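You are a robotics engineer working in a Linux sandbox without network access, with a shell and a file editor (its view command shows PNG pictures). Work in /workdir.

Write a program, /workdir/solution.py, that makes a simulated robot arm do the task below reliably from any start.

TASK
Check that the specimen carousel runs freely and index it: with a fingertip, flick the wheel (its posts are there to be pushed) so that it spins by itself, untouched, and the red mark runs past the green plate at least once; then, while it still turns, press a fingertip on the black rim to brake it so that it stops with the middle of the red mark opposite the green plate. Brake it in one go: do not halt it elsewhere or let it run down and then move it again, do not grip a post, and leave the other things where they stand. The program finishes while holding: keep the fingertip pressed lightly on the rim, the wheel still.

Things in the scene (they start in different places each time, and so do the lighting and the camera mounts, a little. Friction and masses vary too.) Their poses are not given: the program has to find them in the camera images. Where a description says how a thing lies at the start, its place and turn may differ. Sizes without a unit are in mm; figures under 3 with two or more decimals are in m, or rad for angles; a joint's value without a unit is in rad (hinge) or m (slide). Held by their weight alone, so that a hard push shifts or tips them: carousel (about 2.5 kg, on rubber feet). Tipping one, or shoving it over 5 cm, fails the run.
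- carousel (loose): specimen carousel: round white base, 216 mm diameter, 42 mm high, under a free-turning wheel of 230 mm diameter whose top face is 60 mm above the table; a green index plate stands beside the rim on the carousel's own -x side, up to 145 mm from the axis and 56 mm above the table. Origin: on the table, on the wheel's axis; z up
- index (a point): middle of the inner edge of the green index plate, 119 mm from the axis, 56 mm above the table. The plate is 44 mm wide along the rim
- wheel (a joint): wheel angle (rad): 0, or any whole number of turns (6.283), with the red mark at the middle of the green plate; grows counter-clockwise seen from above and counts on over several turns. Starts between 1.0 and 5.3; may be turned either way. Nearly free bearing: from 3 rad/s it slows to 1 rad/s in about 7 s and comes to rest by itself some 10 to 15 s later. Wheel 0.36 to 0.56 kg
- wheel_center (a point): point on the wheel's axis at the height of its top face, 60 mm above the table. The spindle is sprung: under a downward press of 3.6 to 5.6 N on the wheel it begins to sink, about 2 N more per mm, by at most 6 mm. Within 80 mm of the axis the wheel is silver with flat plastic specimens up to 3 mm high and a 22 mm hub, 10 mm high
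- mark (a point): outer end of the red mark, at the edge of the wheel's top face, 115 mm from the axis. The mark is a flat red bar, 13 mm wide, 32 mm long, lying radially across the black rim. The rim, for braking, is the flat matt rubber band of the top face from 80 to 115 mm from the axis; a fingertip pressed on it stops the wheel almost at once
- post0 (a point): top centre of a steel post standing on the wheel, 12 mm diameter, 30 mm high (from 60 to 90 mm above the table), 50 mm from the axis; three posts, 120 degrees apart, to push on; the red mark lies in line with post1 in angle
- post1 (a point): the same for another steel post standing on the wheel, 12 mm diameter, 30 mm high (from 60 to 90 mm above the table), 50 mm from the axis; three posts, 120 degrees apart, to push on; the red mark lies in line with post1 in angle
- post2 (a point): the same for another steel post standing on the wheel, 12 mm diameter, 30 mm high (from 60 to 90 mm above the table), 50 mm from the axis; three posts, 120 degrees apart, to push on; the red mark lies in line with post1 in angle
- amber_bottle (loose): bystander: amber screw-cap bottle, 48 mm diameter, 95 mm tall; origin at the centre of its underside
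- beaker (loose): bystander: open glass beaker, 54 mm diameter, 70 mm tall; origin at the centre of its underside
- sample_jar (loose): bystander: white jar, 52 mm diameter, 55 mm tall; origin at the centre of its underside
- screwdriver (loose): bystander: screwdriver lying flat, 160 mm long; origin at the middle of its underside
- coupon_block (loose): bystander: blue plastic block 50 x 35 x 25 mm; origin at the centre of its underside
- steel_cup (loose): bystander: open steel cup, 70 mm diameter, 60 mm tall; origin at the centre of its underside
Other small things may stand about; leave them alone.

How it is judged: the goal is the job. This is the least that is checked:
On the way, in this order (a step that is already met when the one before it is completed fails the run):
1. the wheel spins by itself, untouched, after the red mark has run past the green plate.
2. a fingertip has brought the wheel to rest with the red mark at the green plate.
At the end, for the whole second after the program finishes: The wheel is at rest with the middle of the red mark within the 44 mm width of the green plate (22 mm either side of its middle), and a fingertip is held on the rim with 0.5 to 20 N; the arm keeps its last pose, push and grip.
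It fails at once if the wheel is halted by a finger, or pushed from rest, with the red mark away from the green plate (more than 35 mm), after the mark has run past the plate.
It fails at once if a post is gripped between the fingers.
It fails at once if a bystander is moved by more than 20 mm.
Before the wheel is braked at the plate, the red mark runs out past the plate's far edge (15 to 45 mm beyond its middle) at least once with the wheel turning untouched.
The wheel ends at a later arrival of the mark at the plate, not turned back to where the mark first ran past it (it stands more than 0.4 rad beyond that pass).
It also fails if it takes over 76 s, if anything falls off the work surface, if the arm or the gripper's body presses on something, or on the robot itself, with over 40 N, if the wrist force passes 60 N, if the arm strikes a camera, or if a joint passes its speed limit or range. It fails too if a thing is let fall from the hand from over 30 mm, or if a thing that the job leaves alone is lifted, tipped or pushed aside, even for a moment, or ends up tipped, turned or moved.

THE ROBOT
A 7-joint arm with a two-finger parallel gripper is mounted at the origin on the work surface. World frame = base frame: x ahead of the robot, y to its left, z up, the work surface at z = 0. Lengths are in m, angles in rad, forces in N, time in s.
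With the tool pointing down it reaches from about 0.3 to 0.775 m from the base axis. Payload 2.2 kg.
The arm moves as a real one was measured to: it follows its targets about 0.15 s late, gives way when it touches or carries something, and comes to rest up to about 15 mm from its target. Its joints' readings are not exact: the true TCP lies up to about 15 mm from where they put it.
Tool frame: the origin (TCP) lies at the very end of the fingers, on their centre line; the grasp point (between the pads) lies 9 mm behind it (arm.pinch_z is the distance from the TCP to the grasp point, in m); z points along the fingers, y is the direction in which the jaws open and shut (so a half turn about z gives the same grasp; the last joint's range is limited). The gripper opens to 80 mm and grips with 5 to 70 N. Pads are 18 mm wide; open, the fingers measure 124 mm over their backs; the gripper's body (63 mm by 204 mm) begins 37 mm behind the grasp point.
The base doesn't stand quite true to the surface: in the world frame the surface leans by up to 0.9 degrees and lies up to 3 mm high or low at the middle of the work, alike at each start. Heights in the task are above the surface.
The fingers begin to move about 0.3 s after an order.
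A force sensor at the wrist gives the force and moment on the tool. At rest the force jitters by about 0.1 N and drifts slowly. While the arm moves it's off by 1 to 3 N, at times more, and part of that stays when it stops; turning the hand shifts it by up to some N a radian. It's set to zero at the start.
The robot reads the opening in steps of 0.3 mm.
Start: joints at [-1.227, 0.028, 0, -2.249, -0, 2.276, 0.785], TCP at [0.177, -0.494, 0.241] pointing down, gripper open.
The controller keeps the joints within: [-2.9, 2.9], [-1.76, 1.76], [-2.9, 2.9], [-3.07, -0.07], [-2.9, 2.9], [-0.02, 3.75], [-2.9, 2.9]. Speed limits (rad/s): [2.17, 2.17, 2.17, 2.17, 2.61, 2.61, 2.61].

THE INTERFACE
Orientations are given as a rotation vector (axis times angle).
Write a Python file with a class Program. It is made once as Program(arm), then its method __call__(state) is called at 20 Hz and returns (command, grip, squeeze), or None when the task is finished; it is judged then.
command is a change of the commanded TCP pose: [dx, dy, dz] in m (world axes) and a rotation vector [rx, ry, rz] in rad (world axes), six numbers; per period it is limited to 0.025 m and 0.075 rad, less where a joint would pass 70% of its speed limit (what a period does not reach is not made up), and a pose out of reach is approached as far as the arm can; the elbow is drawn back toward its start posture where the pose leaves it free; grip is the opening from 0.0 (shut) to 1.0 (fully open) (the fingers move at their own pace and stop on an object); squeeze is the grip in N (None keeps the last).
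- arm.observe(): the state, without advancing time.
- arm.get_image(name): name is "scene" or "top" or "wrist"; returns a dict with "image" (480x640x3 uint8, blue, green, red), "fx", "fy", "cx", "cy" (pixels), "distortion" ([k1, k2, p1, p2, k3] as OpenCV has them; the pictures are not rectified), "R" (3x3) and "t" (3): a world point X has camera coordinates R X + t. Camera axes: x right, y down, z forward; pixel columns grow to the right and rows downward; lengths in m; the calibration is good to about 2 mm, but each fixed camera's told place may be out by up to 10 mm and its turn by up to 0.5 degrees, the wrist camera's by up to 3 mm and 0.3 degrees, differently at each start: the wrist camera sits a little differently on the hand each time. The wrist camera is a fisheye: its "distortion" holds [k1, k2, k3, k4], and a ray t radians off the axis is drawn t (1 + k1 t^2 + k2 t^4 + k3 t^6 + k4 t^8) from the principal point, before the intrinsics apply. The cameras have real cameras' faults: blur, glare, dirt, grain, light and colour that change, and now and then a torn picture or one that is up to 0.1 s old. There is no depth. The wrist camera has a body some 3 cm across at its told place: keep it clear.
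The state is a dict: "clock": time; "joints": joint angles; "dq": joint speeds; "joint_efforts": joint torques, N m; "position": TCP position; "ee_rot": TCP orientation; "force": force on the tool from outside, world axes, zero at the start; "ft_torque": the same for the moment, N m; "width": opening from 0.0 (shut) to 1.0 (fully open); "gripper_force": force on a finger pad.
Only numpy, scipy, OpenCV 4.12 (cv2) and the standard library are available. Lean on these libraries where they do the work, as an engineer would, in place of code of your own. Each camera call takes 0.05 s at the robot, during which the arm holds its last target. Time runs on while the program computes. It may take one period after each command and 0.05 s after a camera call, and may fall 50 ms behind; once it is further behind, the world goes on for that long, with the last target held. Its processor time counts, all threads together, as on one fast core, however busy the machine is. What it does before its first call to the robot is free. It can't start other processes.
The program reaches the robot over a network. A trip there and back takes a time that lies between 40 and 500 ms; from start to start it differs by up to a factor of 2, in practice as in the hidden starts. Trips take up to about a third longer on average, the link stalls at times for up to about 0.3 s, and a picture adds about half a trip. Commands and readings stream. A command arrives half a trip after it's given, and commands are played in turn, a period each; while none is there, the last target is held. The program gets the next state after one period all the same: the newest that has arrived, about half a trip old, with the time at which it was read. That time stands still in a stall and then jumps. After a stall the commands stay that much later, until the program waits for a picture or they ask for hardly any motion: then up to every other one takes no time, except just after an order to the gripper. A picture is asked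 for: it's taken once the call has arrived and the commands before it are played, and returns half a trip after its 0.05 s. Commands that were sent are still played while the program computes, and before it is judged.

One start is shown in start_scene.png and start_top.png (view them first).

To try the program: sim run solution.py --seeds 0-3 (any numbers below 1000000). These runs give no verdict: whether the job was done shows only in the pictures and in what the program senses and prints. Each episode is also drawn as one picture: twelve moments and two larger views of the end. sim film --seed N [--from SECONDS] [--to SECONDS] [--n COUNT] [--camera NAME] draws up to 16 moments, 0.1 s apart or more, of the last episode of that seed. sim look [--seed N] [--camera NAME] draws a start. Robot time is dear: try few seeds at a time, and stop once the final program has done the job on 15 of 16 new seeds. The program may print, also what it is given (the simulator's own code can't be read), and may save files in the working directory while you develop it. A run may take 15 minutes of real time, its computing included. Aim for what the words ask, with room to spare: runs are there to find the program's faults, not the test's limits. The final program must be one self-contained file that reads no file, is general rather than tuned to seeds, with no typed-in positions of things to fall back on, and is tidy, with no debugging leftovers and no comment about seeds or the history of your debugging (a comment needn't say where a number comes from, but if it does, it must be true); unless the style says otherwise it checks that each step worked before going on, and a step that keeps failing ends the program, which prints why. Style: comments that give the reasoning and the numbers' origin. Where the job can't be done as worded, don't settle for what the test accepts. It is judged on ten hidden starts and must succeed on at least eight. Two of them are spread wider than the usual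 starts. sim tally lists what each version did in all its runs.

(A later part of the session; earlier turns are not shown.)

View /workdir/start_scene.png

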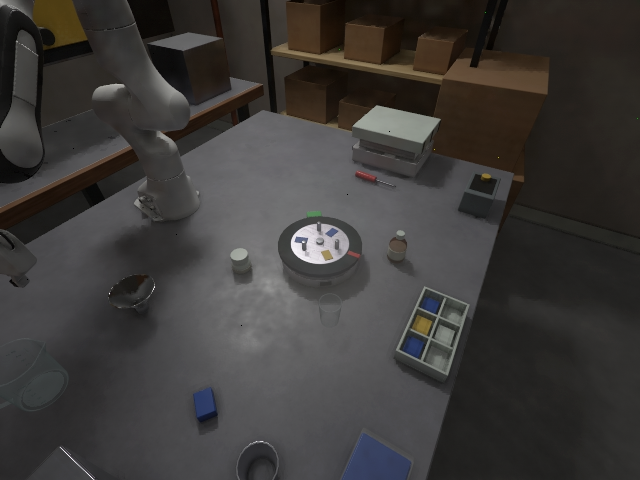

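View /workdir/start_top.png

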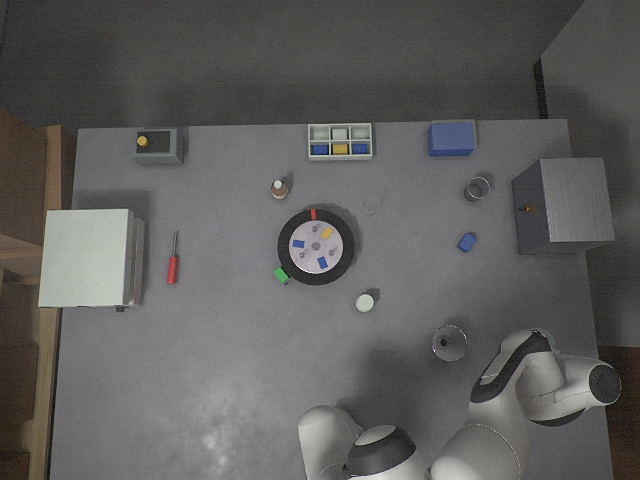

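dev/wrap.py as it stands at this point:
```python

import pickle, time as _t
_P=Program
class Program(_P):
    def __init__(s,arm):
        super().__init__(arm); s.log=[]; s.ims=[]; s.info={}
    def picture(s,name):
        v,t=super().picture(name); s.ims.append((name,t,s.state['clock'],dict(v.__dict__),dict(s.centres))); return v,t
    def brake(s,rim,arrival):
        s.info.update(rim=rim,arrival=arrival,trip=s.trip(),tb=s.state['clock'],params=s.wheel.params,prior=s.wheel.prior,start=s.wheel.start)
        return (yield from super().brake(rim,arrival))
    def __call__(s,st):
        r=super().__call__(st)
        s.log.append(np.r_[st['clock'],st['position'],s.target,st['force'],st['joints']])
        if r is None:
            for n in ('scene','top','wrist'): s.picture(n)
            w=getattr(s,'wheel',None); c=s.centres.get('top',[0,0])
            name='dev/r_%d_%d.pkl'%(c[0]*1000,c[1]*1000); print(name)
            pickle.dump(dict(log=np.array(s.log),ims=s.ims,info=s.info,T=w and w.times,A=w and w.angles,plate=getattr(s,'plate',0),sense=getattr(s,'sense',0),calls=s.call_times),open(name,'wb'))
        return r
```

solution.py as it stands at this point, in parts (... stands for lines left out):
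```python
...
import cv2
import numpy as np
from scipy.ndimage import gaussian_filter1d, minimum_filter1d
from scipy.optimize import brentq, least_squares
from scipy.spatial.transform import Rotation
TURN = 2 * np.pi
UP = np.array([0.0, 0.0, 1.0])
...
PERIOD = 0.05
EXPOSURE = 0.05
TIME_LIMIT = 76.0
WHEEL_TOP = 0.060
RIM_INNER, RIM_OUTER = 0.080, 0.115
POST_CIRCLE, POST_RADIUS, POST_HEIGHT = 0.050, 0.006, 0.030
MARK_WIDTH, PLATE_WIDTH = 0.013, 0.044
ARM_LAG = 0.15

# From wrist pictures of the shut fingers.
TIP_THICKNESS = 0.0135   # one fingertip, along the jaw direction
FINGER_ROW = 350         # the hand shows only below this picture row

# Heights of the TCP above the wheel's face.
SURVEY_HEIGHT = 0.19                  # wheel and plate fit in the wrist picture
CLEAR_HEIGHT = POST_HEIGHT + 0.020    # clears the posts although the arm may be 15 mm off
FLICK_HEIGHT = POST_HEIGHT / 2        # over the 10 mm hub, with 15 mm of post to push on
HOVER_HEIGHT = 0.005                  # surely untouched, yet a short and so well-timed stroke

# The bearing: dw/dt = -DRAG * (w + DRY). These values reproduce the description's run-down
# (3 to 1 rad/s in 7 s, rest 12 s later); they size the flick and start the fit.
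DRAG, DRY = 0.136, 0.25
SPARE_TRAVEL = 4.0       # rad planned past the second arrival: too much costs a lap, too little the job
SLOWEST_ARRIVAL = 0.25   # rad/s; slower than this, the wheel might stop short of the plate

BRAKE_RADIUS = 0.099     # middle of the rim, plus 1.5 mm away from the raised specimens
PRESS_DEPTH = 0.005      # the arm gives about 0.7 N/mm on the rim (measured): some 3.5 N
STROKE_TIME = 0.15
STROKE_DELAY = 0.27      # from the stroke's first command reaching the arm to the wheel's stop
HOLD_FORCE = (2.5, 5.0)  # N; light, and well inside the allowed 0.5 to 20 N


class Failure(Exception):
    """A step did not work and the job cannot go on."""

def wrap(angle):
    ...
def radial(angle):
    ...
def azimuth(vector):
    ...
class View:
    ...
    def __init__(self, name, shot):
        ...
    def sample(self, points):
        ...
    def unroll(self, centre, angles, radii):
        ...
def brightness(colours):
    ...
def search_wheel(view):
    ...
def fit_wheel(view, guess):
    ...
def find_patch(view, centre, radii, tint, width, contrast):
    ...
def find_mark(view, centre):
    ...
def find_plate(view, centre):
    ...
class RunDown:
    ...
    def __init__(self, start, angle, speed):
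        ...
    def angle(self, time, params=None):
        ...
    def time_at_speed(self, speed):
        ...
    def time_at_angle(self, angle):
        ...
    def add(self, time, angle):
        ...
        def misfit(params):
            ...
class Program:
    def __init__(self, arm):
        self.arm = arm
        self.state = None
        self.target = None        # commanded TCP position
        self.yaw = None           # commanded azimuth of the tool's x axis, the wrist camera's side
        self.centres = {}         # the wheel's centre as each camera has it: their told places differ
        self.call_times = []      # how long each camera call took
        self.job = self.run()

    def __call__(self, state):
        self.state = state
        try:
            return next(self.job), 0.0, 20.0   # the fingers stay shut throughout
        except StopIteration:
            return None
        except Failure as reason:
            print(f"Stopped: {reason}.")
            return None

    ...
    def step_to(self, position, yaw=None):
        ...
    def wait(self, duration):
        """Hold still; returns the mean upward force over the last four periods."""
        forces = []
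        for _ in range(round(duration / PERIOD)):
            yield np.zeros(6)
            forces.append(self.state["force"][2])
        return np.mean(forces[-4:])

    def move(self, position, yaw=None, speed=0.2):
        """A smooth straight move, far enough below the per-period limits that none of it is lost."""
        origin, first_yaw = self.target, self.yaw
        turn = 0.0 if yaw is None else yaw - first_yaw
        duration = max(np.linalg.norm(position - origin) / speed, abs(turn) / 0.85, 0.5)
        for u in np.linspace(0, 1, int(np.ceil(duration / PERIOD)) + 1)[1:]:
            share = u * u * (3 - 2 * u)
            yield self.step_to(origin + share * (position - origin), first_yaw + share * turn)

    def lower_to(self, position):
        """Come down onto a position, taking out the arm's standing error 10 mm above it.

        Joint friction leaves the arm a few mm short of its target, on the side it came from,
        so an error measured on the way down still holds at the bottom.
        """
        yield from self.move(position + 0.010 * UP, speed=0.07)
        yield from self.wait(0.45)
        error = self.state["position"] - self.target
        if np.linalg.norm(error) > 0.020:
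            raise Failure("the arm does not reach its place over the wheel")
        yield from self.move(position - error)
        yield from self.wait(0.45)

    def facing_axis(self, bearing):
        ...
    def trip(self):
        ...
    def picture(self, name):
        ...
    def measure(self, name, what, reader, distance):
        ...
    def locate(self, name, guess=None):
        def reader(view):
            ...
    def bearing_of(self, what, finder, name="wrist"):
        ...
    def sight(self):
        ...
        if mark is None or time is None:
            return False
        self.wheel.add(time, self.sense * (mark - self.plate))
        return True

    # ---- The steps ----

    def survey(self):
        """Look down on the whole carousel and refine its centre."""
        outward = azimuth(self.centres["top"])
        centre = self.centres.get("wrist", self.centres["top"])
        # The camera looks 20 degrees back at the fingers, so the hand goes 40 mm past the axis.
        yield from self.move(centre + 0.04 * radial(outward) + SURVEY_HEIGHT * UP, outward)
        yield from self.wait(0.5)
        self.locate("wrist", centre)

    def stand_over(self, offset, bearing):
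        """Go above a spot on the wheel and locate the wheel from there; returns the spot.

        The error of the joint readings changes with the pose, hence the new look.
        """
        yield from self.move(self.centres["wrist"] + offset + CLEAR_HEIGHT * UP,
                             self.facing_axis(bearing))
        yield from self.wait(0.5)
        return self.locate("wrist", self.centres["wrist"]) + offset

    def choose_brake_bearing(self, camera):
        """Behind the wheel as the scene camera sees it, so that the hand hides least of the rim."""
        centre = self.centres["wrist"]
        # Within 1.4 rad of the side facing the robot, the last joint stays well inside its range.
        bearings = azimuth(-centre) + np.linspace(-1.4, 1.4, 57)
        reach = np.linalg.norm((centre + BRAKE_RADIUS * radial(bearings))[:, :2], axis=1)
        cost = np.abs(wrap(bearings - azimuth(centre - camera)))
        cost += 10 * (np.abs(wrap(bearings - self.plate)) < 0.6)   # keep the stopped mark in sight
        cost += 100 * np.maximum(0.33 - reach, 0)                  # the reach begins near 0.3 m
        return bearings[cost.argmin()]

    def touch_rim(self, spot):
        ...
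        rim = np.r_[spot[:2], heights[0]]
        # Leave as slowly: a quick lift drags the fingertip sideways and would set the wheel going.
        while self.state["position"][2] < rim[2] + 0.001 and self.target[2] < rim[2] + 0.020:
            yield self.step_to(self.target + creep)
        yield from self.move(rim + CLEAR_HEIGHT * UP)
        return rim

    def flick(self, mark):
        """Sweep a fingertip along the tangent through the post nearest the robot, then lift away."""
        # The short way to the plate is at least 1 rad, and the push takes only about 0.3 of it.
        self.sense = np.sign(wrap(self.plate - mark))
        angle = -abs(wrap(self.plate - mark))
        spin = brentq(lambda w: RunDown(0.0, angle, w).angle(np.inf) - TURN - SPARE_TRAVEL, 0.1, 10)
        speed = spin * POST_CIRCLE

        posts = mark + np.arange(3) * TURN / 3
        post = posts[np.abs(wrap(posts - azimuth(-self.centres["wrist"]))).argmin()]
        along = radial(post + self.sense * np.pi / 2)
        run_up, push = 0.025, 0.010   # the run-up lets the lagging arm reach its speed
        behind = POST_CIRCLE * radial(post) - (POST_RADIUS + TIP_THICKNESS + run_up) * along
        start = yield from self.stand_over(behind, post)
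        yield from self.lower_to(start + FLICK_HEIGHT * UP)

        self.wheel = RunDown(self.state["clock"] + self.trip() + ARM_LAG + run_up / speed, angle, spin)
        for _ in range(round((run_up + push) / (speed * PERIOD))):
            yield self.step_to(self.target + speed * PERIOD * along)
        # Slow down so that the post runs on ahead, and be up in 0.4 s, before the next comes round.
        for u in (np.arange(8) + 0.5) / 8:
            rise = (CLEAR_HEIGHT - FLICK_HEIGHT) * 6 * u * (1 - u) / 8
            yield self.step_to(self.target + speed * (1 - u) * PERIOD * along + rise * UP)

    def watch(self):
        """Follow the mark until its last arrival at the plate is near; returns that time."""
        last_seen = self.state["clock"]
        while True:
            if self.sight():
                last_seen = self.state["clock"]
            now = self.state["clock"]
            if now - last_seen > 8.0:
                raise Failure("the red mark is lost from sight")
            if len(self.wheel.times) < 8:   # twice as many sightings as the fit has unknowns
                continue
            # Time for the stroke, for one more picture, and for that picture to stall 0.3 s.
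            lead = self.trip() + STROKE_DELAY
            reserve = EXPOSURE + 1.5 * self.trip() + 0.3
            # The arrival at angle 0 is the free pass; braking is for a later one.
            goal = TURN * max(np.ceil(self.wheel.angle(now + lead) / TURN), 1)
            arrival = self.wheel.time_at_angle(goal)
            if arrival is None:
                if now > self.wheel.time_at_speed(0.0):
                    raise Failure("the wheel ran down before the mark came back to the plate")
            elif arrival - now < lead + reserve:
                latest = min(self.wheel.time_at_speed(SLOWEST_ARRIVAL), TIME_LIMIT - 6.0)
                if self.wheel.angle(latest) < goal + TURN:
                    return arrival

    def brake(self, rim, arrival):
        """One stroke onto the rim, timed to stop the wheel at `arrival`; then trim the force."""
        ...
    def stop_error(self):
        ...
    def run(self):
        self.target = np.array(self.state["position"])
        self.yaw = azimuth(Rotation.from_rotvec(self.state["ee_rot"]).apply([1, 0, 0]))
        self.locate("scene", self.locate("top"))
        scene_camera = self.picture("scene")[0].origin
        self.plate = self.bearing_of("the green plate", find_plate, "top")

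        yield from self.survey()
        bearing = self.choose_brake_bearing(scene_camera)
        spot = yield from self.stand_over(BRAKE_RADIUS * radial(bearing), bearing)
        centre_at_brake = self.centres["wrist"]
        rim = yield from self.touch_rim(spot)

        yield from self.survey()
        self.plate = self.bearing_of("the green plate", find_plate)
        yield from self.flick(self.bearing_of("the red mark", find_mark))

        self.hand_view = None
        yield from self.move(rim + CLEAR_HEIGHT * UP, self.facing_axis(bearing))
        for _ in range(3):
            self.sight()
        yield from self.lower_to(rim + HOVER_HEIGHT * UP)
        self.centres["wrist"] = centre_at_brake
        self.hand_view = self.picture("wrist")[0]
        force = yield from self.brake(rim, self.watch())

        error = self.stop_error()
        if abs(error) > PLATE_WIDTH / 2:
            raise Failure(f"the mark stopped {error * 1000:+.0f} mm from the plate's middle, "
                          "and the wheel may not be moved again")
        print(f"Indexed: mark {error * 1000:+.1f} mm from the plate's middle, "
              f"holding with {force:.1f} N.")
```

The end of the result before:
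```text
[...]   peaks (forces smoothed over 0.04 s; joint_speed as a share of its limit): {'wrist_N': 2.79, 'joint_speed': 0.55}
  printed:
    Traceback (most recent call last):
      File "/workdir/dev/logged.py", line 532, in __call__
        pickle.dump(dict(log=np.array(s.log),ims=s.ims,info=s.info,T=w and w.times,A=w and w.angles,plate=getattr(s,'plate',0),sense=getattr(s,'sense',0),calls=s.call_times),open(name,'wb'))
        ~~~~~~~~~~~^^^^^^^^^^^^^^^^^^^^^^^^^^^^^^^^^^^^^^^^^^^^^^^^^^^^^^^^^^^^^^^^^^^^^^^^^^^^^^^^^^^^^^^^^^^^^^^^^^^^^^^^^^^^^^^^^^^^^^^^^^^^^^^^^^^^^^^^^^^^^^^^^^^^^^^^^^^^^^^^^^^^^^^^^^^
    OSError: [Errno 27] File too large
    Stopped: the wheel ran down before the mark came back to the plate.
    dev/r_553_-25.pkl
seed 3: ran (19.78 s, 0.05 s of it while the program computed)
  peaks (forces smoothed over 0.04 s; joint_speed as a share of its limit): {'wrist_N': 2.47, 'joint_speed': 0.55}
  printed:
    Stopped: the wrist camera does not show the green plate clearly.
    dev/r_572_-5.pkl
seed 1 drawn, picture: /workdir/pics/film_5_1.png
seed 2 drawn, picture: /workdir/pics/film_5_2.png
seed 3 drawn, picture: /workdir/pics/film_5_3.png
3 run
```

```bash
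cd /workdir; ls -la dev; cat > dev/a3.py <<'E'
import sys; sys.path.insert(0,'.')
from solution import *
import pickle,glob,time
np.set_printoptions(precision=4,suppress=True,linewidth=160)
def mk(d):
    v=View.__new__(View); v.__dict__.update(d); return v
D=pickle.load(open('dev/r_572_-5.pkl','rb'))
for n,t,c,d,cs in D['ims'][-16:]:
    v=mk(d); print(n,c,cs[n],find_plate(v,cs[n]),find_mark(v,cs[n]))
cv2.imwrite('a.png',np.hstack([i[3]['image'] for i in D['ims'][-3:]]))
D=pickle.load(open('dev/r_442_148.pkl','rb'))
I=D['info'];print(I,np.exp(I['params'][2:]))
w=RunDown(I['start'],0,0); w.params=I['params']
nm={i[1]:i[0] for i in D['ims']}
for t,a in zip(D['T'],D['A']): print(nm[t],round(t,2),round(a,3),round(a-w.angle(t),3))
L=D['log']
for l in L[(abs(L[:,0]-I['start'])<.8)|(abs(L[:,0]-I['arrival'])<.7)]: print(round(l[0],3),(l[1:7]*1000).round(1),l[7:10].round(1))
E
python3 dev/a3.py
```

View /workdir/a.png

View /workdir/pics/film_5_2.png

```text
total 168732
drwxr-xr-x 2 agent agent     4096 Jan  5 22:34 .
drwxr-xr-x 4 agent agent     4096 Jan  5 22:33 ..
-rw-r--r-- 1 agent agent      768 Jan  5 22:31 a1.py
-rw-r--r-- 1 agent agent      563 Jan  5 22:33 a2.py
-rw-r--r-- 1 agent agent    26469 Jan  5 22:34 logged.py
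-rw-r--r-- 1 agent agent 21404180 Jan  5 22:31 p1_442.pkl
-rw-r--r-- 1 agent agent 21399508 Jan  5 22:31 p1_554.pkl
-rw-r--r-- 1 agent agent     2943 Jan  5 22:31 probe1.py
-rw-r--r-- 1 agent agent 40640191 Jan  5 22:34 r_442_148.pkl
-rw-r--r-- 1 agent agent 67108864 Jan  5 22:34 r_553_-25.pkl
-rw-r--r-- 1 agent agent 22168027 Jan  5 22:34 r_572_-5.pkl
-rw-r--r-- 1 agent agent     1092 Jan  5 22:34 wrap.py
Traceback (most recent call last):
  File "/workdir/dev/a3.py", line 9, in <module>
    v=mk(d); print(n,c,cs[n],find_plate(v,cs[n]),find_mark(v,cs[n]))
                       ~~^^^
KeyError: 'wrist'
```

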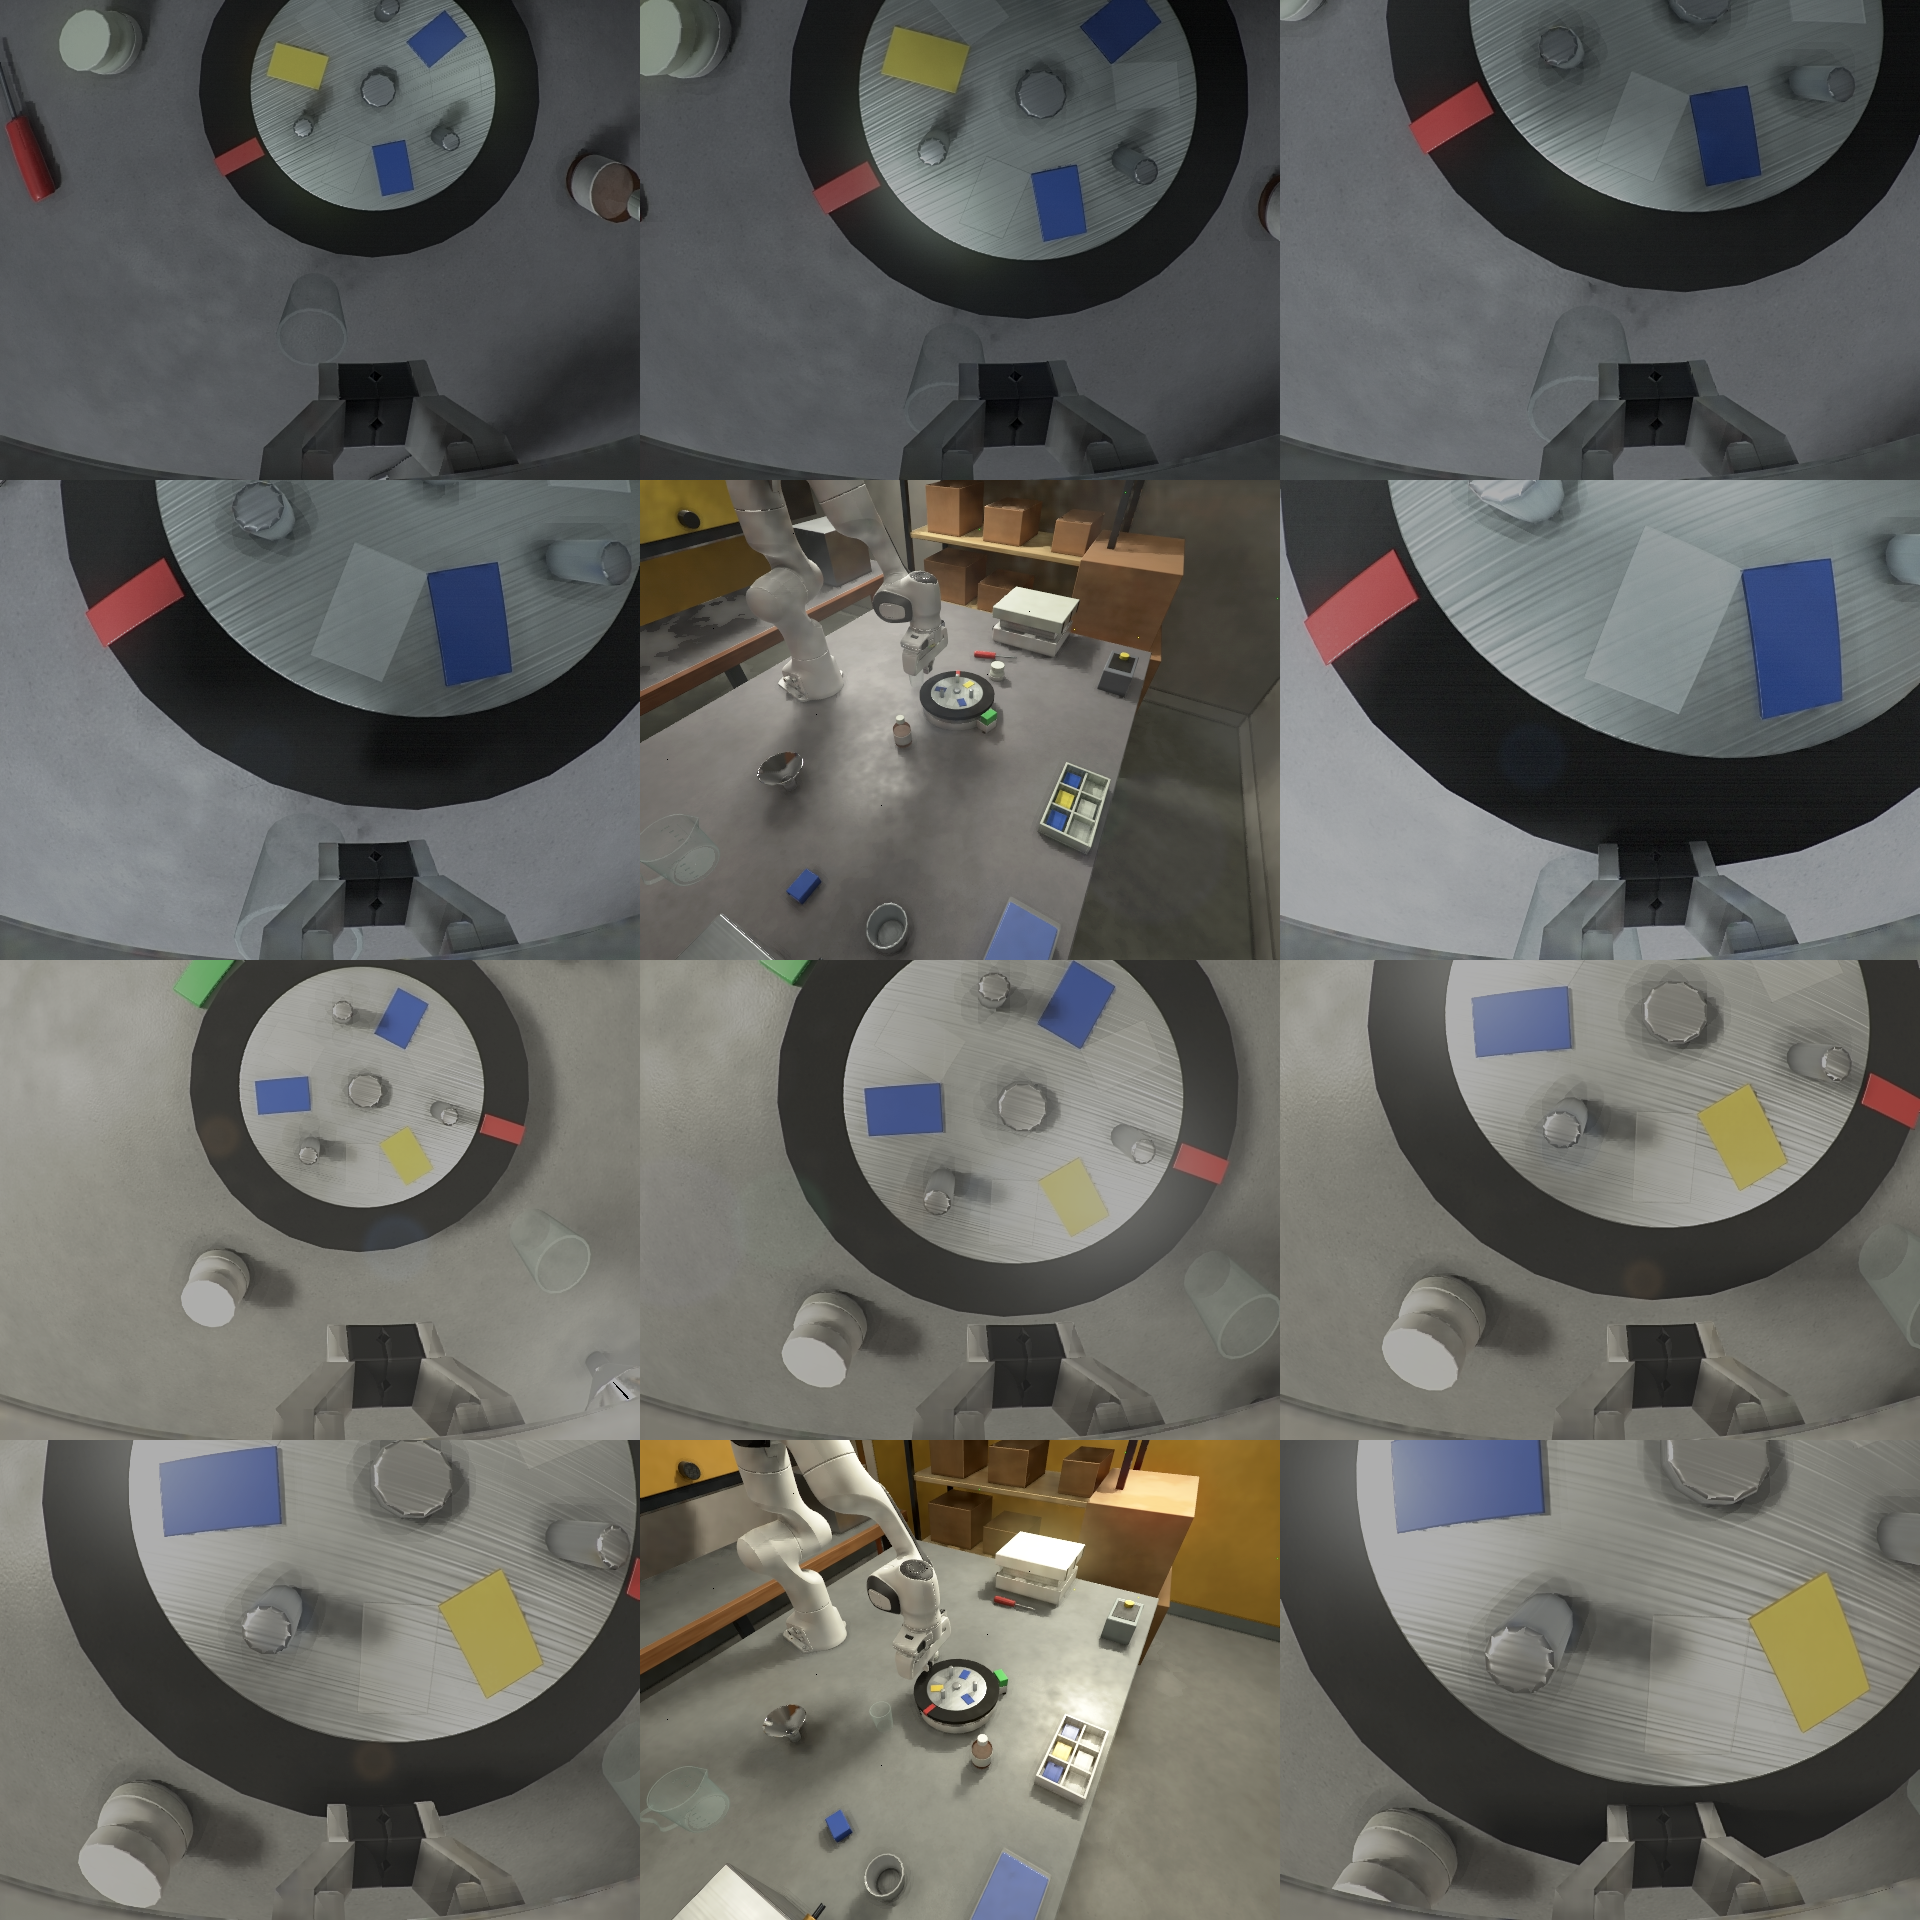

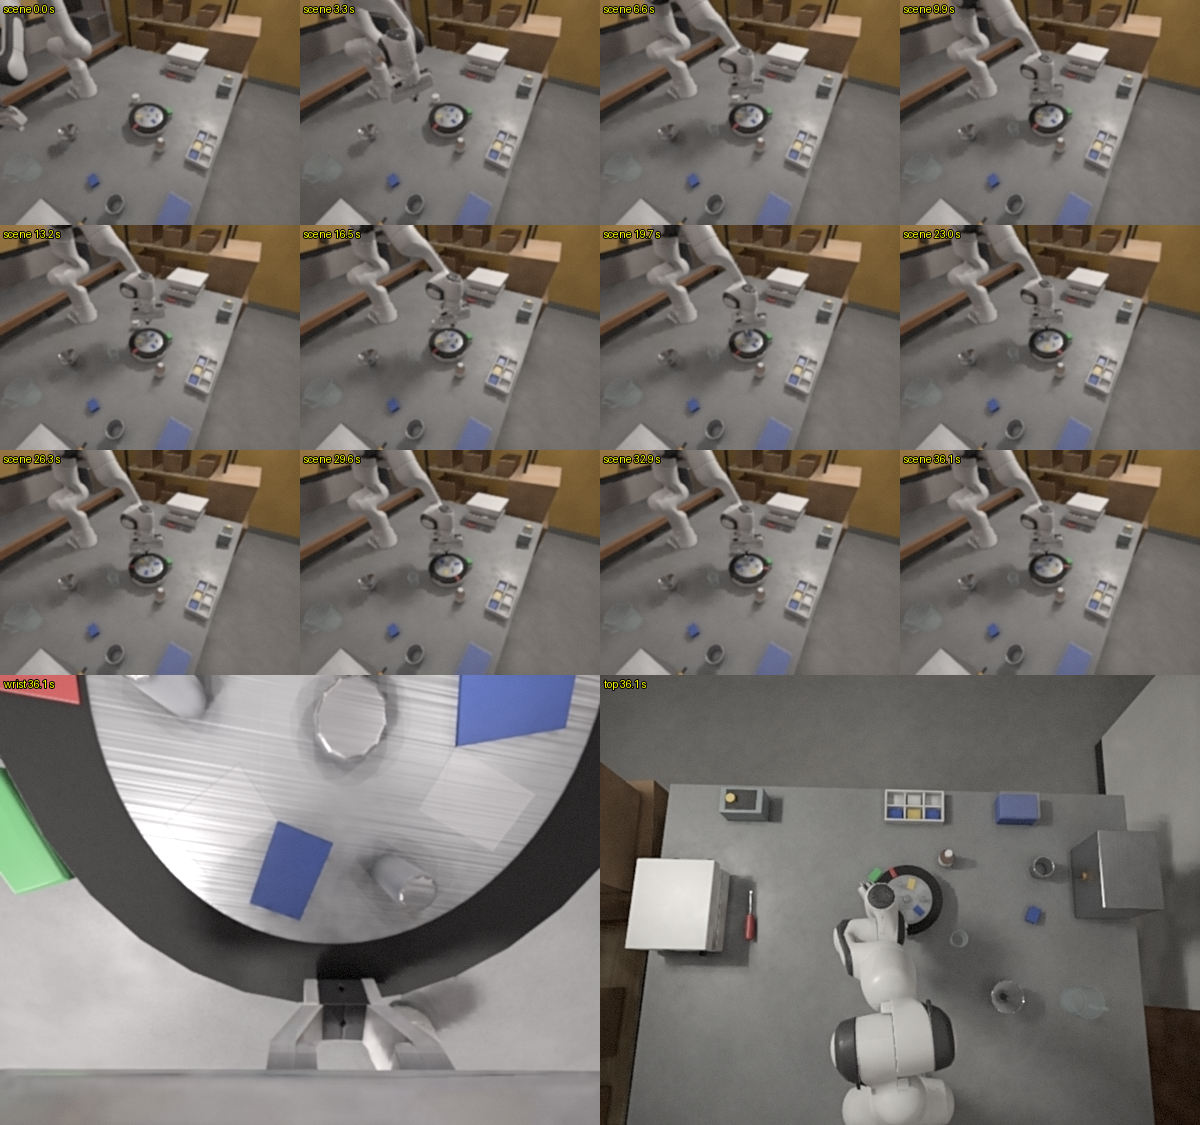

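```bash
cd /workdir; sed -i 's/\[-16:\]/[-12:]/' dev/a3.py; python3 dev/a3.py
```

View /workdir/a.png

```text
wrist 16.1917 [ 0.5729 -0.0052  0.0686] None -1.2093270857655618
wrist 16.4 [ 0.5731 -0.0082  0.0683] None -1.2012257157290058
wrist 16.6 [ 0.5731 -0.0082  0.0683] None -1.2012558038556023
wrist 16.8083 [ 0.5731 -0.0082  0.0683] None -1.2012864849175813
wrist 17.0083 [ 0.5731 -0.0082  0.0683] None -1.2012140198690524
wrist 17.2167 [ 0.5731 -0.0082  0.0683] None -1.2012400270367714
wrist 17.4167 [ 0.5731 -0.0082  0.0683] None -1.2012417725466253
wrist 17.6167 [ 0.5731 -0.0082  0.0683] None -1.201327916359924
wrist 17.825 [ 0.5731 -0.0082  0.0683] None -1.2013441352197347
scene 18.025 [ 0.572  -0.0005  0.06  ] -2.5126259710997223 -1.1744514514913504
top 18.2333 [ 0.5727 -0.0051  0.06  ] -2.5417159768920037 -1.1791604418134334
wrist 18.4333 [ 0.5731 -0.0082  0.0683] None -1.201263069801218
{'rim': array([0.4038, 0.2168, 0.0629]), 'arrival': 32.35751810038385, 'trip': np.float64(0.1221999999999999), 'tb': 31.4917, 'params': array([-2.4839,  2.7247, -2.1974, -1.3453]), 'prior': array([-2.282 ,  2.2883, -1.9951, -1.3863]), 'start': np.float64(22.849001054787497)} [0.1111 0.2605]
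scene 25.54 3.752 -0.005
scene 25.76 4.158 -0.032
scene 26.0 4.65 0.024
scene 28.37 8.392 -0.008
scene 28.6 8.702 0.002
scene 28.83 9.006 0.003
wrist 29.06 9.275 -0.022
wrist 29.3 9.61 0.03
scene 29.53 9.846 -0.009
scene 29.99 10.388 0.017
scene 30.22 10.623 0.001
wrist 30.46 10.863 -0.001
wrist 30.68 11.094 0.005
wrist 30.91 11.317 0.0
wrist 31.15 11.525 -0.012
scene 31.38 11.751 0.001
22.058 [457.8  62.4  84.5 463.8  63.8  79.9] [ 0.1  0.6 -0. ]
22.108 [458.1  62.5  83.3 463.8  63.8  79.9] [ 0.1  1.  -0.1]
22.158 [458.4  62.6  82.4 463.8  63.8  79.9] [ 0.1  0.8 -0.2]
22.208 [458.7  62.6  81.7 463.8  63.8  79.9] [ 0.1  0.7 -0.1]
22.258 [459.   62.6  81.3 463.8  63.8  79.9] [ 0.2  0.8 -0. ]
22.308 [459.3  62.7  81.2 463.8  63.8  79.9] [ 0.1  0.6 -0.1]
22.358 [459.5  62.7  81.3 459.2  67.2  79.9] [-0.   0.6  0.2]
22.408 [459.6  62.7  81.3 454.6  70.6  79.9] [-0.1  0.7  0.1]
22.458 [459.7  62.7  81.4 450.   73.9  79.9] [0.  0.6 0.1]
22.508 [459.7  62.8  81.4 445.3  77.3  79.9] [-0.1  0.7  0.1]
22.558 [459.7  62.8  81.4 440.7  80.7  79.9] [0.1 0.6 0.2]
22.608 [459.6  63.1  81.4 436.1  84.   79.9] [ 0.2 -0.   0.3]
22.658 [459.   64.5  81.1 431.7  87.2  81.4] [ 0.8 -0.4  0.8]
22.708 [457.2  67.   80.3 428.   89.9  85.4] [ 0.5 -0.3  0.5]
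22.758 [454.1  70.2  78.7 424.8  92.2  91.1] [0.4 0.4 1. ]
22.808 [450.3  73.7  76.8 422.2  94.1  97.5] [0.5 0.7 0.1]
22.858 [446.1  77.3  75.  420.2  95.6 104. ] [0.9 1.  0.2]
22.908 [442.3  80.4  74.  418.7  96.6 109.6] [ 2.  -3.4  2.7]
22.958 [438.8  82.9  74.3 417.9  97.3 113.6] [ 0.4  0.3 -0.1]
23.008 [435.2  86.2  75.8 417.6  97.5 115.2] [ 0.   0.5 -0.6]
23.058 [432.6  89.9  79.1 417.6  97.6 115.2] [-0.5  0.9 -1.4]
23.108 [431.2  93.5  84.2 417.5  98.1 115.2] [-1.   1.4 -2. ]
23.158 [430.6  96.3  90.6 417.4  98.9 115.1] [ 0.1  0.9 -0.6]
23.208 [429.7  98.   97.4 417.3  99.9 115.1] [0.6 1.2 0.1]
23.258 [428.5  98.7 103.9 417.1 101.3 115.1] [-0.3  1.5  0.6]
23.308 [427.2  98.5 109.3 417.  102.8 115.1] [-0.   0.8  1.4]
23.358 [425.8  98.2 113.  416.8 104.6 115. ] [-0.6  0.7  1.5]
23.408 [424.4  97.8 114.9 416.5 106.7 115. ] [-0.4  0.7  1.2]
23.458 [423.2  97.7 115.4 416.3 108.9 114.9] [-0.4  0.6  0.7]
23.508 [422.2  97.8 114.9 416.  111.4 114.9] [ 0.2  0.2 -0.6]
23.558 [421.5  98.5 114.5 415.7 114.  114.9] [-0.4  0.5 -0.4]
23.608 [421.   99.9 114.4 415.3 116.9 114.8] [-0.2  0.2  0.2]
31.692 [403.5 216.1  69.9 407.5 219.5  69. ] [0.1 0.2 0. ]
31.742 [403.5 216.1  69.9 407.5 219.5  69. ] [0.2 0.1 0.1]
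31.792 [403.5 216.1  69.9 407.5 219.5  69. ] [0.2 0.1 0.1]
31.842 [403.5 216.1  69.9 407.5 219.5  69. ] [0.2 0.1 0.1]
31.892 [403.5 216.1  69.9 407.5 219.5  69. ] [0.2 0.1 0.1]
31.942 [403.5 216.1  69.9 407.5 219.5  66.8] [0.2 0.1 0. ]
31.992 [403.5 216.1  69.9 407.5 219.5  62.8] [0.1 0.1 0.1]
32.042 [403.5 216.1  69.9 407.5 219.5  58.9] [0.2 0.1 0.1]
32.092 [403.5 216.1  69.9 407.5 219.5  57. ] [0.2 0.2 0.1]
32.142 [403.5 216.1  69.9 407.5 219.5  57. ] [0.3 0.1 0.1]
32.192 [403.5 216.1  69.8 407.5 219.5  57. ] [0.2 0.1 0.3]
32.242 [403.4 216.   69.4 407.5 219.5  57. ] [ 0.  -0.1  0.7]
32.292 [403.2 215.9  68.  407.5 219.5  57. ] [0.2 0.1 1. ]
32.342 [402.9 215.8  65.7 407.5 219.5  57. ] [-0.   0.2  0.8]
32.392 [402.5 215.6  62.8 407.5 219.5  57. ] [1.1 0.7 0.6]
32.442 [402.9 216.   60.7 407.5 219.5  57. ] [-0.3  0.1  4.2]
32.492 [403.7 216.4  59.9 407.5 219.5  57. ] [-0.2 -0.2  5. ]
32.542 [404.5 216.8  60.2 407.5 219.5  57. ] [ 0.1 -0.8  5.4]
32.592 [405.3 217.2  60.7 407.5 219.5  57. ] [ 0.4 -0.8  4.7]
32.642 [405.8 217.4  61.  407.5 219.5  57. ] [ 0.5 -0.8  4.6]
32.692 [405.9 217.4  61.  407.5 219.5  57. ] [ 0.  -1.   4.5]
32.742 [405.8 217.4  61.  407.5 219.5  57. ] [ 0.3 -0.9  4.6]
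32.792 [405.9 217.4  61.  407.5 219.5  57. ] [ 0.  -0.8  4.4]
32.842 [405.8 217.4  61.  407.5 219.5  57. ] [ 0.  -0.8  4.5]
32.892 [405.9 217.4  61.  407.5 219.5  57. ] [ 0.2 -0.7  4.6]
32.942 [405.9 217.4  61.  407.5 219.5  57. ] [ 0.3 -0.7  4.5]
```

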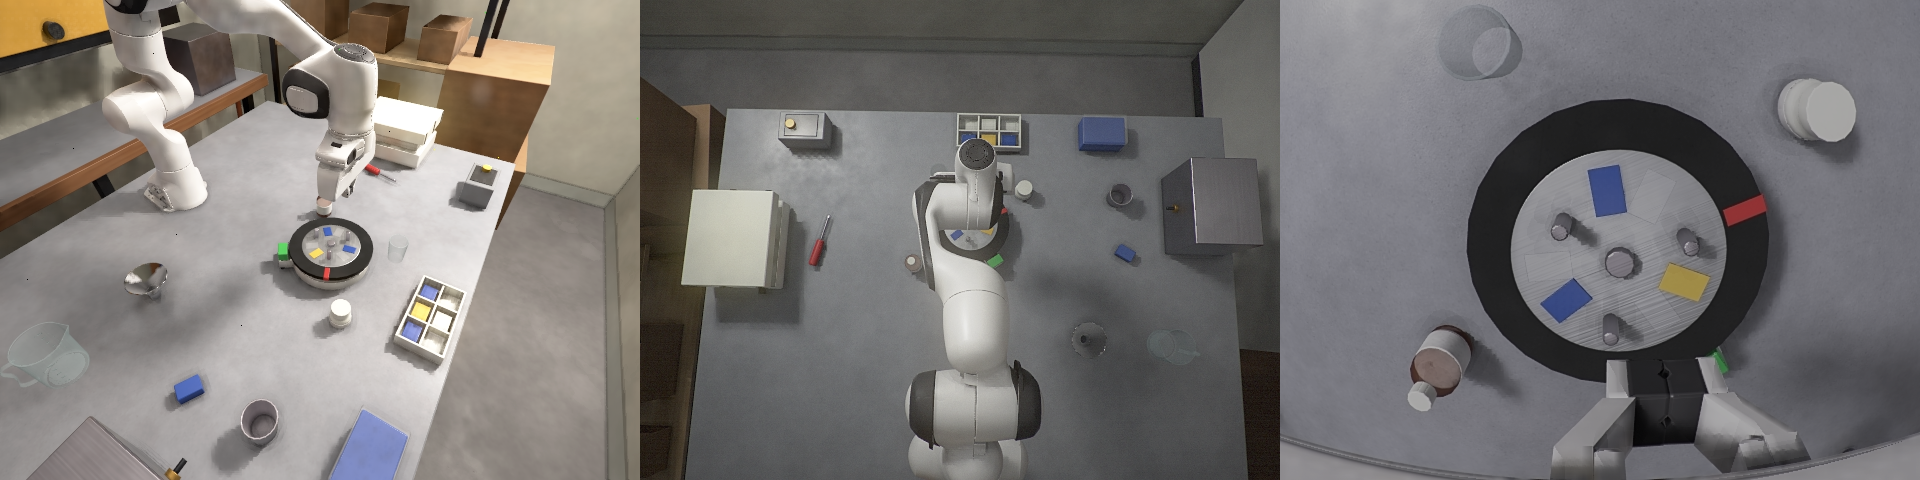

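```bash
cd /workdir; rm dev/r_*.pkl; python3 - <<'E'
s=open('solution.py').read()
def rep(a,b):
    global s
    assert s.count(a)==1,a
    s=s.replace(a,b)
rep("SURVEY_HEIGHT = 0.19                  # wheel and plate fit in the wrist picture","SURVEY_HEIGHT = 0.27                  # wheel and plate fit in the wrist picture, above the fingers")
rep("they size the flick and start the fit.","they start the fit.")
rep("SPARE_TRAVEL = 4.0       # rad planned past the second arrival: too much costs a lap, too little the job",
    "FLICK_SPIN = 3.0         # rad/s: 17 rad of coasting, where the second arrival needs 9.4 at most")
rep("STROKE_DELAY = 0.27 ","STROKE_DELAY = 0.35 ")
rep('''    def move(self, position, yaw=None''','''    def settle(self):
        """Wait until the readings show the end of the last move; returns the upward force."""
        return (yield from self.wait(self.trip() + 3 * ARM_LAG))

    def move(self, position, yaw=None''')
s=s.replace("self.wait(0.45)","self.settle()").replace("self.wait(0.5)","self.settle()")
a=s.index("    def survey("); b=s.index("    def choose_brake")
s=s[:a]+'''    def look_from(self, offset, yaw):
        """Take the hand to an offset from the wheel's centre and locate that centre anew.

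        The error of the joint readings changes with the pose, so this precedes each contact.
        """
        centre = self.centres.get("wrist", self.centres["top"])
        yield from self.move(centre + offset, yaw)
        yield from self.settle()
        return self.locate("wrist", centre)

    def survey(self):
        """Look down on the whole carousel."""
        outward = azimuth(self.centres["top"])
        # 10 mm past the axis centres the wheel between the fingers and the picture's far edge.
        yield from self.look_from(0.010 * radial(outward) + SURVEY_HEIGHT * UP, outward)

'''+s[b:]
a=s.index("    def flick("); b=s.index("    def watch")
s=s[:a]+'''    def flick(self, mark):
        """Sweep a fingertip along the tangent through a post, then lift away."""
        # The short way to the plate is at least 1 rad, and the push takes only about half of that.
        self.sense = np.sign(wrap(self.plate - mark))
        speed = FLICK_SPIN * POST_CIRCLE
        # A quick move toward the base makes the fingertip dip (7 mm measured). So take the post most
        # in line with base and axis, near or far: its tangent is within 30 degrees of sideways.
        outward = azimuth(self.centres["top"])
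        posts = mark + np.arange(3) * TURN / 3
        post = posts[np.abs(np.sin(posts - outward)).argmin()]
        yaw = outward + wrap(2 * (post - outward)) / 2
        along = radial(post + self.sense * np.pi / 2)
        run_up, push = 0.025, 0.020   # the run-up lets the lagging arm reach its speed

        centre = yield from self.look_from(-0.030 * radial(yaw) + CLEAR_HEIGHT * UP, yaw)
        # The post's arc bends 4 mm inward during the push; the fingertip's line splits that.
        start = (centre + (POST_CIRCLE - 0.002) * radial(post)
                 - (POST_RADIUS + TIP_THICKNESS + run_up) * along)
        yield from self.move(start + CLEAR_HEIGHT * UP, speed=0.1)
        yield from self.lower_to(start + FLICK_HEIGHT * UP)

        self.wheel = RunDown(self.state["clock"] + self.trip() + ARM_LAG + run_up / speed,
                             self.sense * wrap(mark - self.plate), FLICK_SPIN)
        for _ in range(round((run_up + push) / (speed * PERIOD))):
            yield self.step_to(self.target + speed * PERIOD * along)
        # Slow down so that the post runs on ahead, and be up in 0.3 s, before the next comes round.
        for u in (np.arange(6) + 0.5) / 6:
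            rise = (CLEAR_HEIGHT - FLICK_HEIGHT) * u * (1 - u)
            yield self.step_to(self.target + speed * (1 - u) * PERIOD * along + rise * UP)

    def spin_up(self, rim, yaw):
        """Flick and go over the braking spot; try again if the fingertip missed the post."""
        for _ in range(2):
            yield from self.survey()
            self.plate = self.bearing_of("the green plate", find_plate)
            yield from self.flick(self.bearing_of("the red mark", find_mark))
            for _ in range(4):   # early sightings, so that no whole turn goes uncounted
                self.sight()
            yield from self.move(rim + CLEAR_HEIGHT * UP, yaw)
            for _ in range(4):
                self.sight()
            if np.any(np.abs(wrap(np.array(self.wheel.angles) - self.wheel.prior[0])) > 0.3):
                return
        raise Failure("the flick does not set the wheel turning")

'''+s[b:]
a=s.index("        spot = yield from self.stand_over(BRAKE"); b=s.index("        self.hand_view = self.picture")
s=s[:a]+'''        offset, yaw = BRAKE_RADIUS * radial(bearing), self.facing_axis(bearing)
        centre = yield from self.look_from(offset + CLEAR_HEIGHT * UP, yaw)
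        rim = yield from self.touch_rim(centre + offset)

        yield from self.spin_up(rim, yaw)
        yield from self.lower_to(rim + HOVER_HEIGHT * UP)
        self.centres["wrist"] = centre   # as it was measured at this spot
'''+s[b:]
rep('''        self.job = self.run()''','''        self.plate = None         # azimuth of the green plate about the wheel's axis
        self.sense = None         # +1 for a counter-clockwise spin, -1 for clockwise
        self.wheel = None         # the RunDown since the flick
        self.hand_view = None     # a wrist view from the hover pose: tells what that camera covers
        self.job = self.run()''')
open('solution.py','w').write(s)
w=open('dev/wrap.py').read()
w=w.replace("            pickle.dump","            for i in s.ims: i[3]['image']=cv2.imencode('.jpg',i[3]['image'],[1,96,cv2.IMWRITE_JPEG_SAMPLING_FACTOR,cv2.IMWRITE_JPEG_SAMPLING_FACTOR_444])[1]\n            pickle.dump")
w=w.replace("    def __call__","""    def flick(s,mark):
        yield from super().flick(mark)
        s.info.update(fc=s.centres['wrist'],start=s.wheel.start,mark=mark)
    def stop_error(s):
        s.info['err']=e=super().stop_error(); return e
    def __call__""")
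open('dev/wrap.py','w').write(w)
E
cat > dev/a4.py <<'E'
import sys,os; sys.path.insert(0,'.')
from solution import *
import pickle,glob,time
np.set_printoptions(precision=3,suppress=True,linewidth=200)
def mk(d):
    v=View.__new__(View); v.__dict__.update(d); v.image=cv2.imdecode(v.image,1); return v
if __name__=='__main__':
  tiles=[]
  for f in sorted(glob.glob('dev/r_*.pkl'),key=os.path.getmtime)[-int(sys.argv[1]):]:
    D=pickle.load(open(f,'rb')); I=D['info']; L=D['log']; print(f)
    sc,tp,wr=[mk(i[3]) for i in D['ims'][-3:]]; cs=D['ims'][-1][4]
    g=np.linspace(-.16,.16,240); X,Y=np.meshgrid(-g,-g,indexing='ij')
    tiles.append(np.hstack([sc.sample(cs['scene']+np.stack([X,Y,0*X],-1))[0].astype(np.uint8),cv2.resize(wr.image,(320,240))]))
    if 'rim' not in I: continue
    F=L[(L[:,0]>I['start']-.3)&(L[:,0]<I['start']+.15)]; d=F[-1,4:6]-F[0,4:6]; rad=d@F[0,4:6]/np.linalg.norm(d)/np.linalg.norm(F[0,4:6])
    w=RunDown(I['start'],0,0); w.params=I['params']; T=np.array(D['T']); r=np.array(D['A'])-w.angle(T)
    v0=mk(D['ims'][0][3]); 
    print('  flick rad %.2f z %.1f..%.1f w0 %.2f fric %s travel %.1f  probe drift %.3f plate top-wrist %.3f'%(rad,(F[:,3].min()-I['fc'][2])*1e3,(F[:,3].max()-I['fc'][2])*1e3,w.params[1],np.exp(w.params[2:]),w.angle(1e3)-I['prior'][0],wrap(I['mark']-find_mark(v0,cs['top'])),wrap(find_plate(v0,cs['top'])-D['plate'])))
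    B=L[L[:,0]>=I['tb']]; k=np.argmax(B[:,3]<I['rim'][2]); tc=np.interp(-I['rim'][2],-B[k-1:k+1,3],B[k-1:k+1,0]); wa=(w.angle(I['arrival']+.01)-w.angle(I['arrival']))*100
    cw=fit_wheel(wr,cs['wrist']); c2=fit_wheel(sc,cs['scene'])
    npic=sum(I['start']<i[2]<=I['tb'] for i in D['ims'])
    print('  seen %d/%d rms %.3f max %.3f gap %.1f contact %+.3f w %.2f err %.1fmm = %+.3fs  r %.1f Fmax %.1f trip %.3f stalls %s shift %s q7 %.2f'%(len(T),npic,r.std(),abs(r).max(),(B[0,3]-I['rim'][2])*1e3,tc-I['arrival'],wa,I.get('err',9)*1e3,I.get('err',9)/.115/wa,-1 if cw is None else np.linalg.norm((L[-1,1:4]-cw)[:2])*1e3,B[:,9].max()-B[0,9],I['trip'],[round(float(c),2) for c in D['calls'] if c>np.median(D['calls'])+.04],None if c2 is None else ((c2-cs['scene'])[:2]*1e3).round(1),abs(L[:,16]).max()))
  while len(tiles)%3: tiles.append(tiles[0]*0)
  cv2.imwrite('a.png',np.vstack([np.hstack(tiles[i:i+3]) for i in range(0,len(tiles),3)]))
E
cat solution.py dev/wrap.py > dev/logged.py; sim run dev/logged.py --seeds 2-6; python3 dev/a4.py 5
```

View /workdir/a.png

```text
seed 2: ran (36.52 s, 0.19 s of it while the program computed)
  peaks (forces smoothed over 0.04 s; joint_speed as a share of its limit): {'wrist_N': 6.18, 'joint_speed': 0.51}
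  printed:
    Indexed: mark -8.2 mm from the plate's middle, holding with 4.9 N.
    dev/r_553_-25.pkl
seed 3: ran (38.69 s, 0.15 s of it while the program computed)
  peaks (forces smoothed over 0.04 s; joint_speed as a share of its limit): {'wrist_N': 5.37, 'joint_speed': 0.56}
  printed:
    Indexed: mark -2.1 mm from the plate's middle, holding with 4.6 N.
    dev/r_572_-5.pkl
seed 4: ran (32.08 s, 0.13 s of it while the program computed)
  peaks (forces smoothed over 0.04 s; joint_speed as a share of its limit): {'wrist_N': 6.18, 'joint_speed': 0.51}
  printed:
    Indexed: mark -16.5 mm from the plate's middle, holding with 4.6 N.
    dev/r_602_-48.pkl
seed 5: ran (35.04 s, 0.19 s of it while the program computed)
  peaks (forces smoothed over 0.04 s; joint_speed as a share of its limit): {'wrist_N': 7.48, 'joint_speed': 0.46}
  printed:
    Indexed: mark -2.3 mm from the plate's middle, holding with 4.6 N.
    dev/r_620_70.pkl
seed 6: ran (34.77 s, 0.08 s of it while the program computed)
  peaks (forces smoothed over 0.04 s; joint_speed as a share of its limit): {'wrist_N': 6.05, 'joint_speed': 0.56}
  printed:
    Indexed: mark -12.1 mm from the plate's middle, holding with 5.0 N.
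    dev/r_547_-44.pkl
seed 2 drawn, picture: /workdir/pics/film_10_2.png
seed 3 drawn, picture: /workdir/pics/film_10_3.png
seed 4 drawn, picture: /workdir/pics/film_10_4.png
seed 5 drawn, picture: /workdir/pics/film_10_5.png
seed 6 drawn, picture: /workdir/pics/film_10_6.png
5 run
dev/r_602_-48.pkl
  flick rad -0.24 z 13.1..15.6 w0 5.00 fric [0.154 0.215] travel 27.8  probe drift -0.048 plate top-wrist 0.030
  seen 15/18 rms 0.036 max 0.135 gap 8.1 contact -0.067 w 1.39 err -16.5mm = -0.103s  r 100.6 Fmax 6.1 trip 0.083 stalls [] shift [-0.2  0.1] q7 1.90
dev/r_620_70.pkl
  flick rad 0.03 z 16.7..17.4 w0 5.10 fric [0.168 0.245] travel 25.6  probe drift -0.042 plate top-wrist 0.044
  seen 17/18 rms 0.042 max 0.125 gap 8.0 contact -0.058 w 1.40 err -2.3mm = -0.014s  r 101.5 Fmax 6.6 trip 0.089 stalls [] shift [ 0.  -0.2] q7 1.52
dev/r_572_-5.pkl
  flick rad 0.13 z 17.1..18.7 w0 4.38 fric [0.127 0.172] travel 29.9  probe drift -0.064 plate top-wrist 0.024
  seen 42/43 rms 0.051 max 0.304 gap 7.1 contact -0.059 w 0.71 err -2.1mm = -0.026s  r 99.6 Fmax 5.6 trip 0.100 stalls [] shift [-0.2  0.5] q7 2.03
dev/r_553_-25.pkl
  flick rad -0.31 z 11.5..15.6 w0 4.48 fric [0.161 0.26 ] travel 23.0  probe drift -0.066 plate top-wrist 0.042
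  seen 42/43 rms 0.029 max 0.132 gap 7.6 contact -0.050 w 0.51 err -8.2mm = -0.139s  r 99.6 Fmax 5.9 trip 0.072 stalls [] shift [-0.4  0.1] q7 1.88
dev/r_547_-44.pkl
  flick rad 0.30 z 15.5..17.6 w0 4.35 fric [0.137 0.267] travel 26.0  probe drift -0.059 plate top-wrist 0.035
  seen 15/17 rms 0.012 max 0.020 gap 7.7 contact -0.050 w 1.31 err -12.1mm = -0.080s  r 99.7 Fmax 6.1 trip 0.122 stalls [0.38] shift [ 0.3 -0. ] q7 1.87
```

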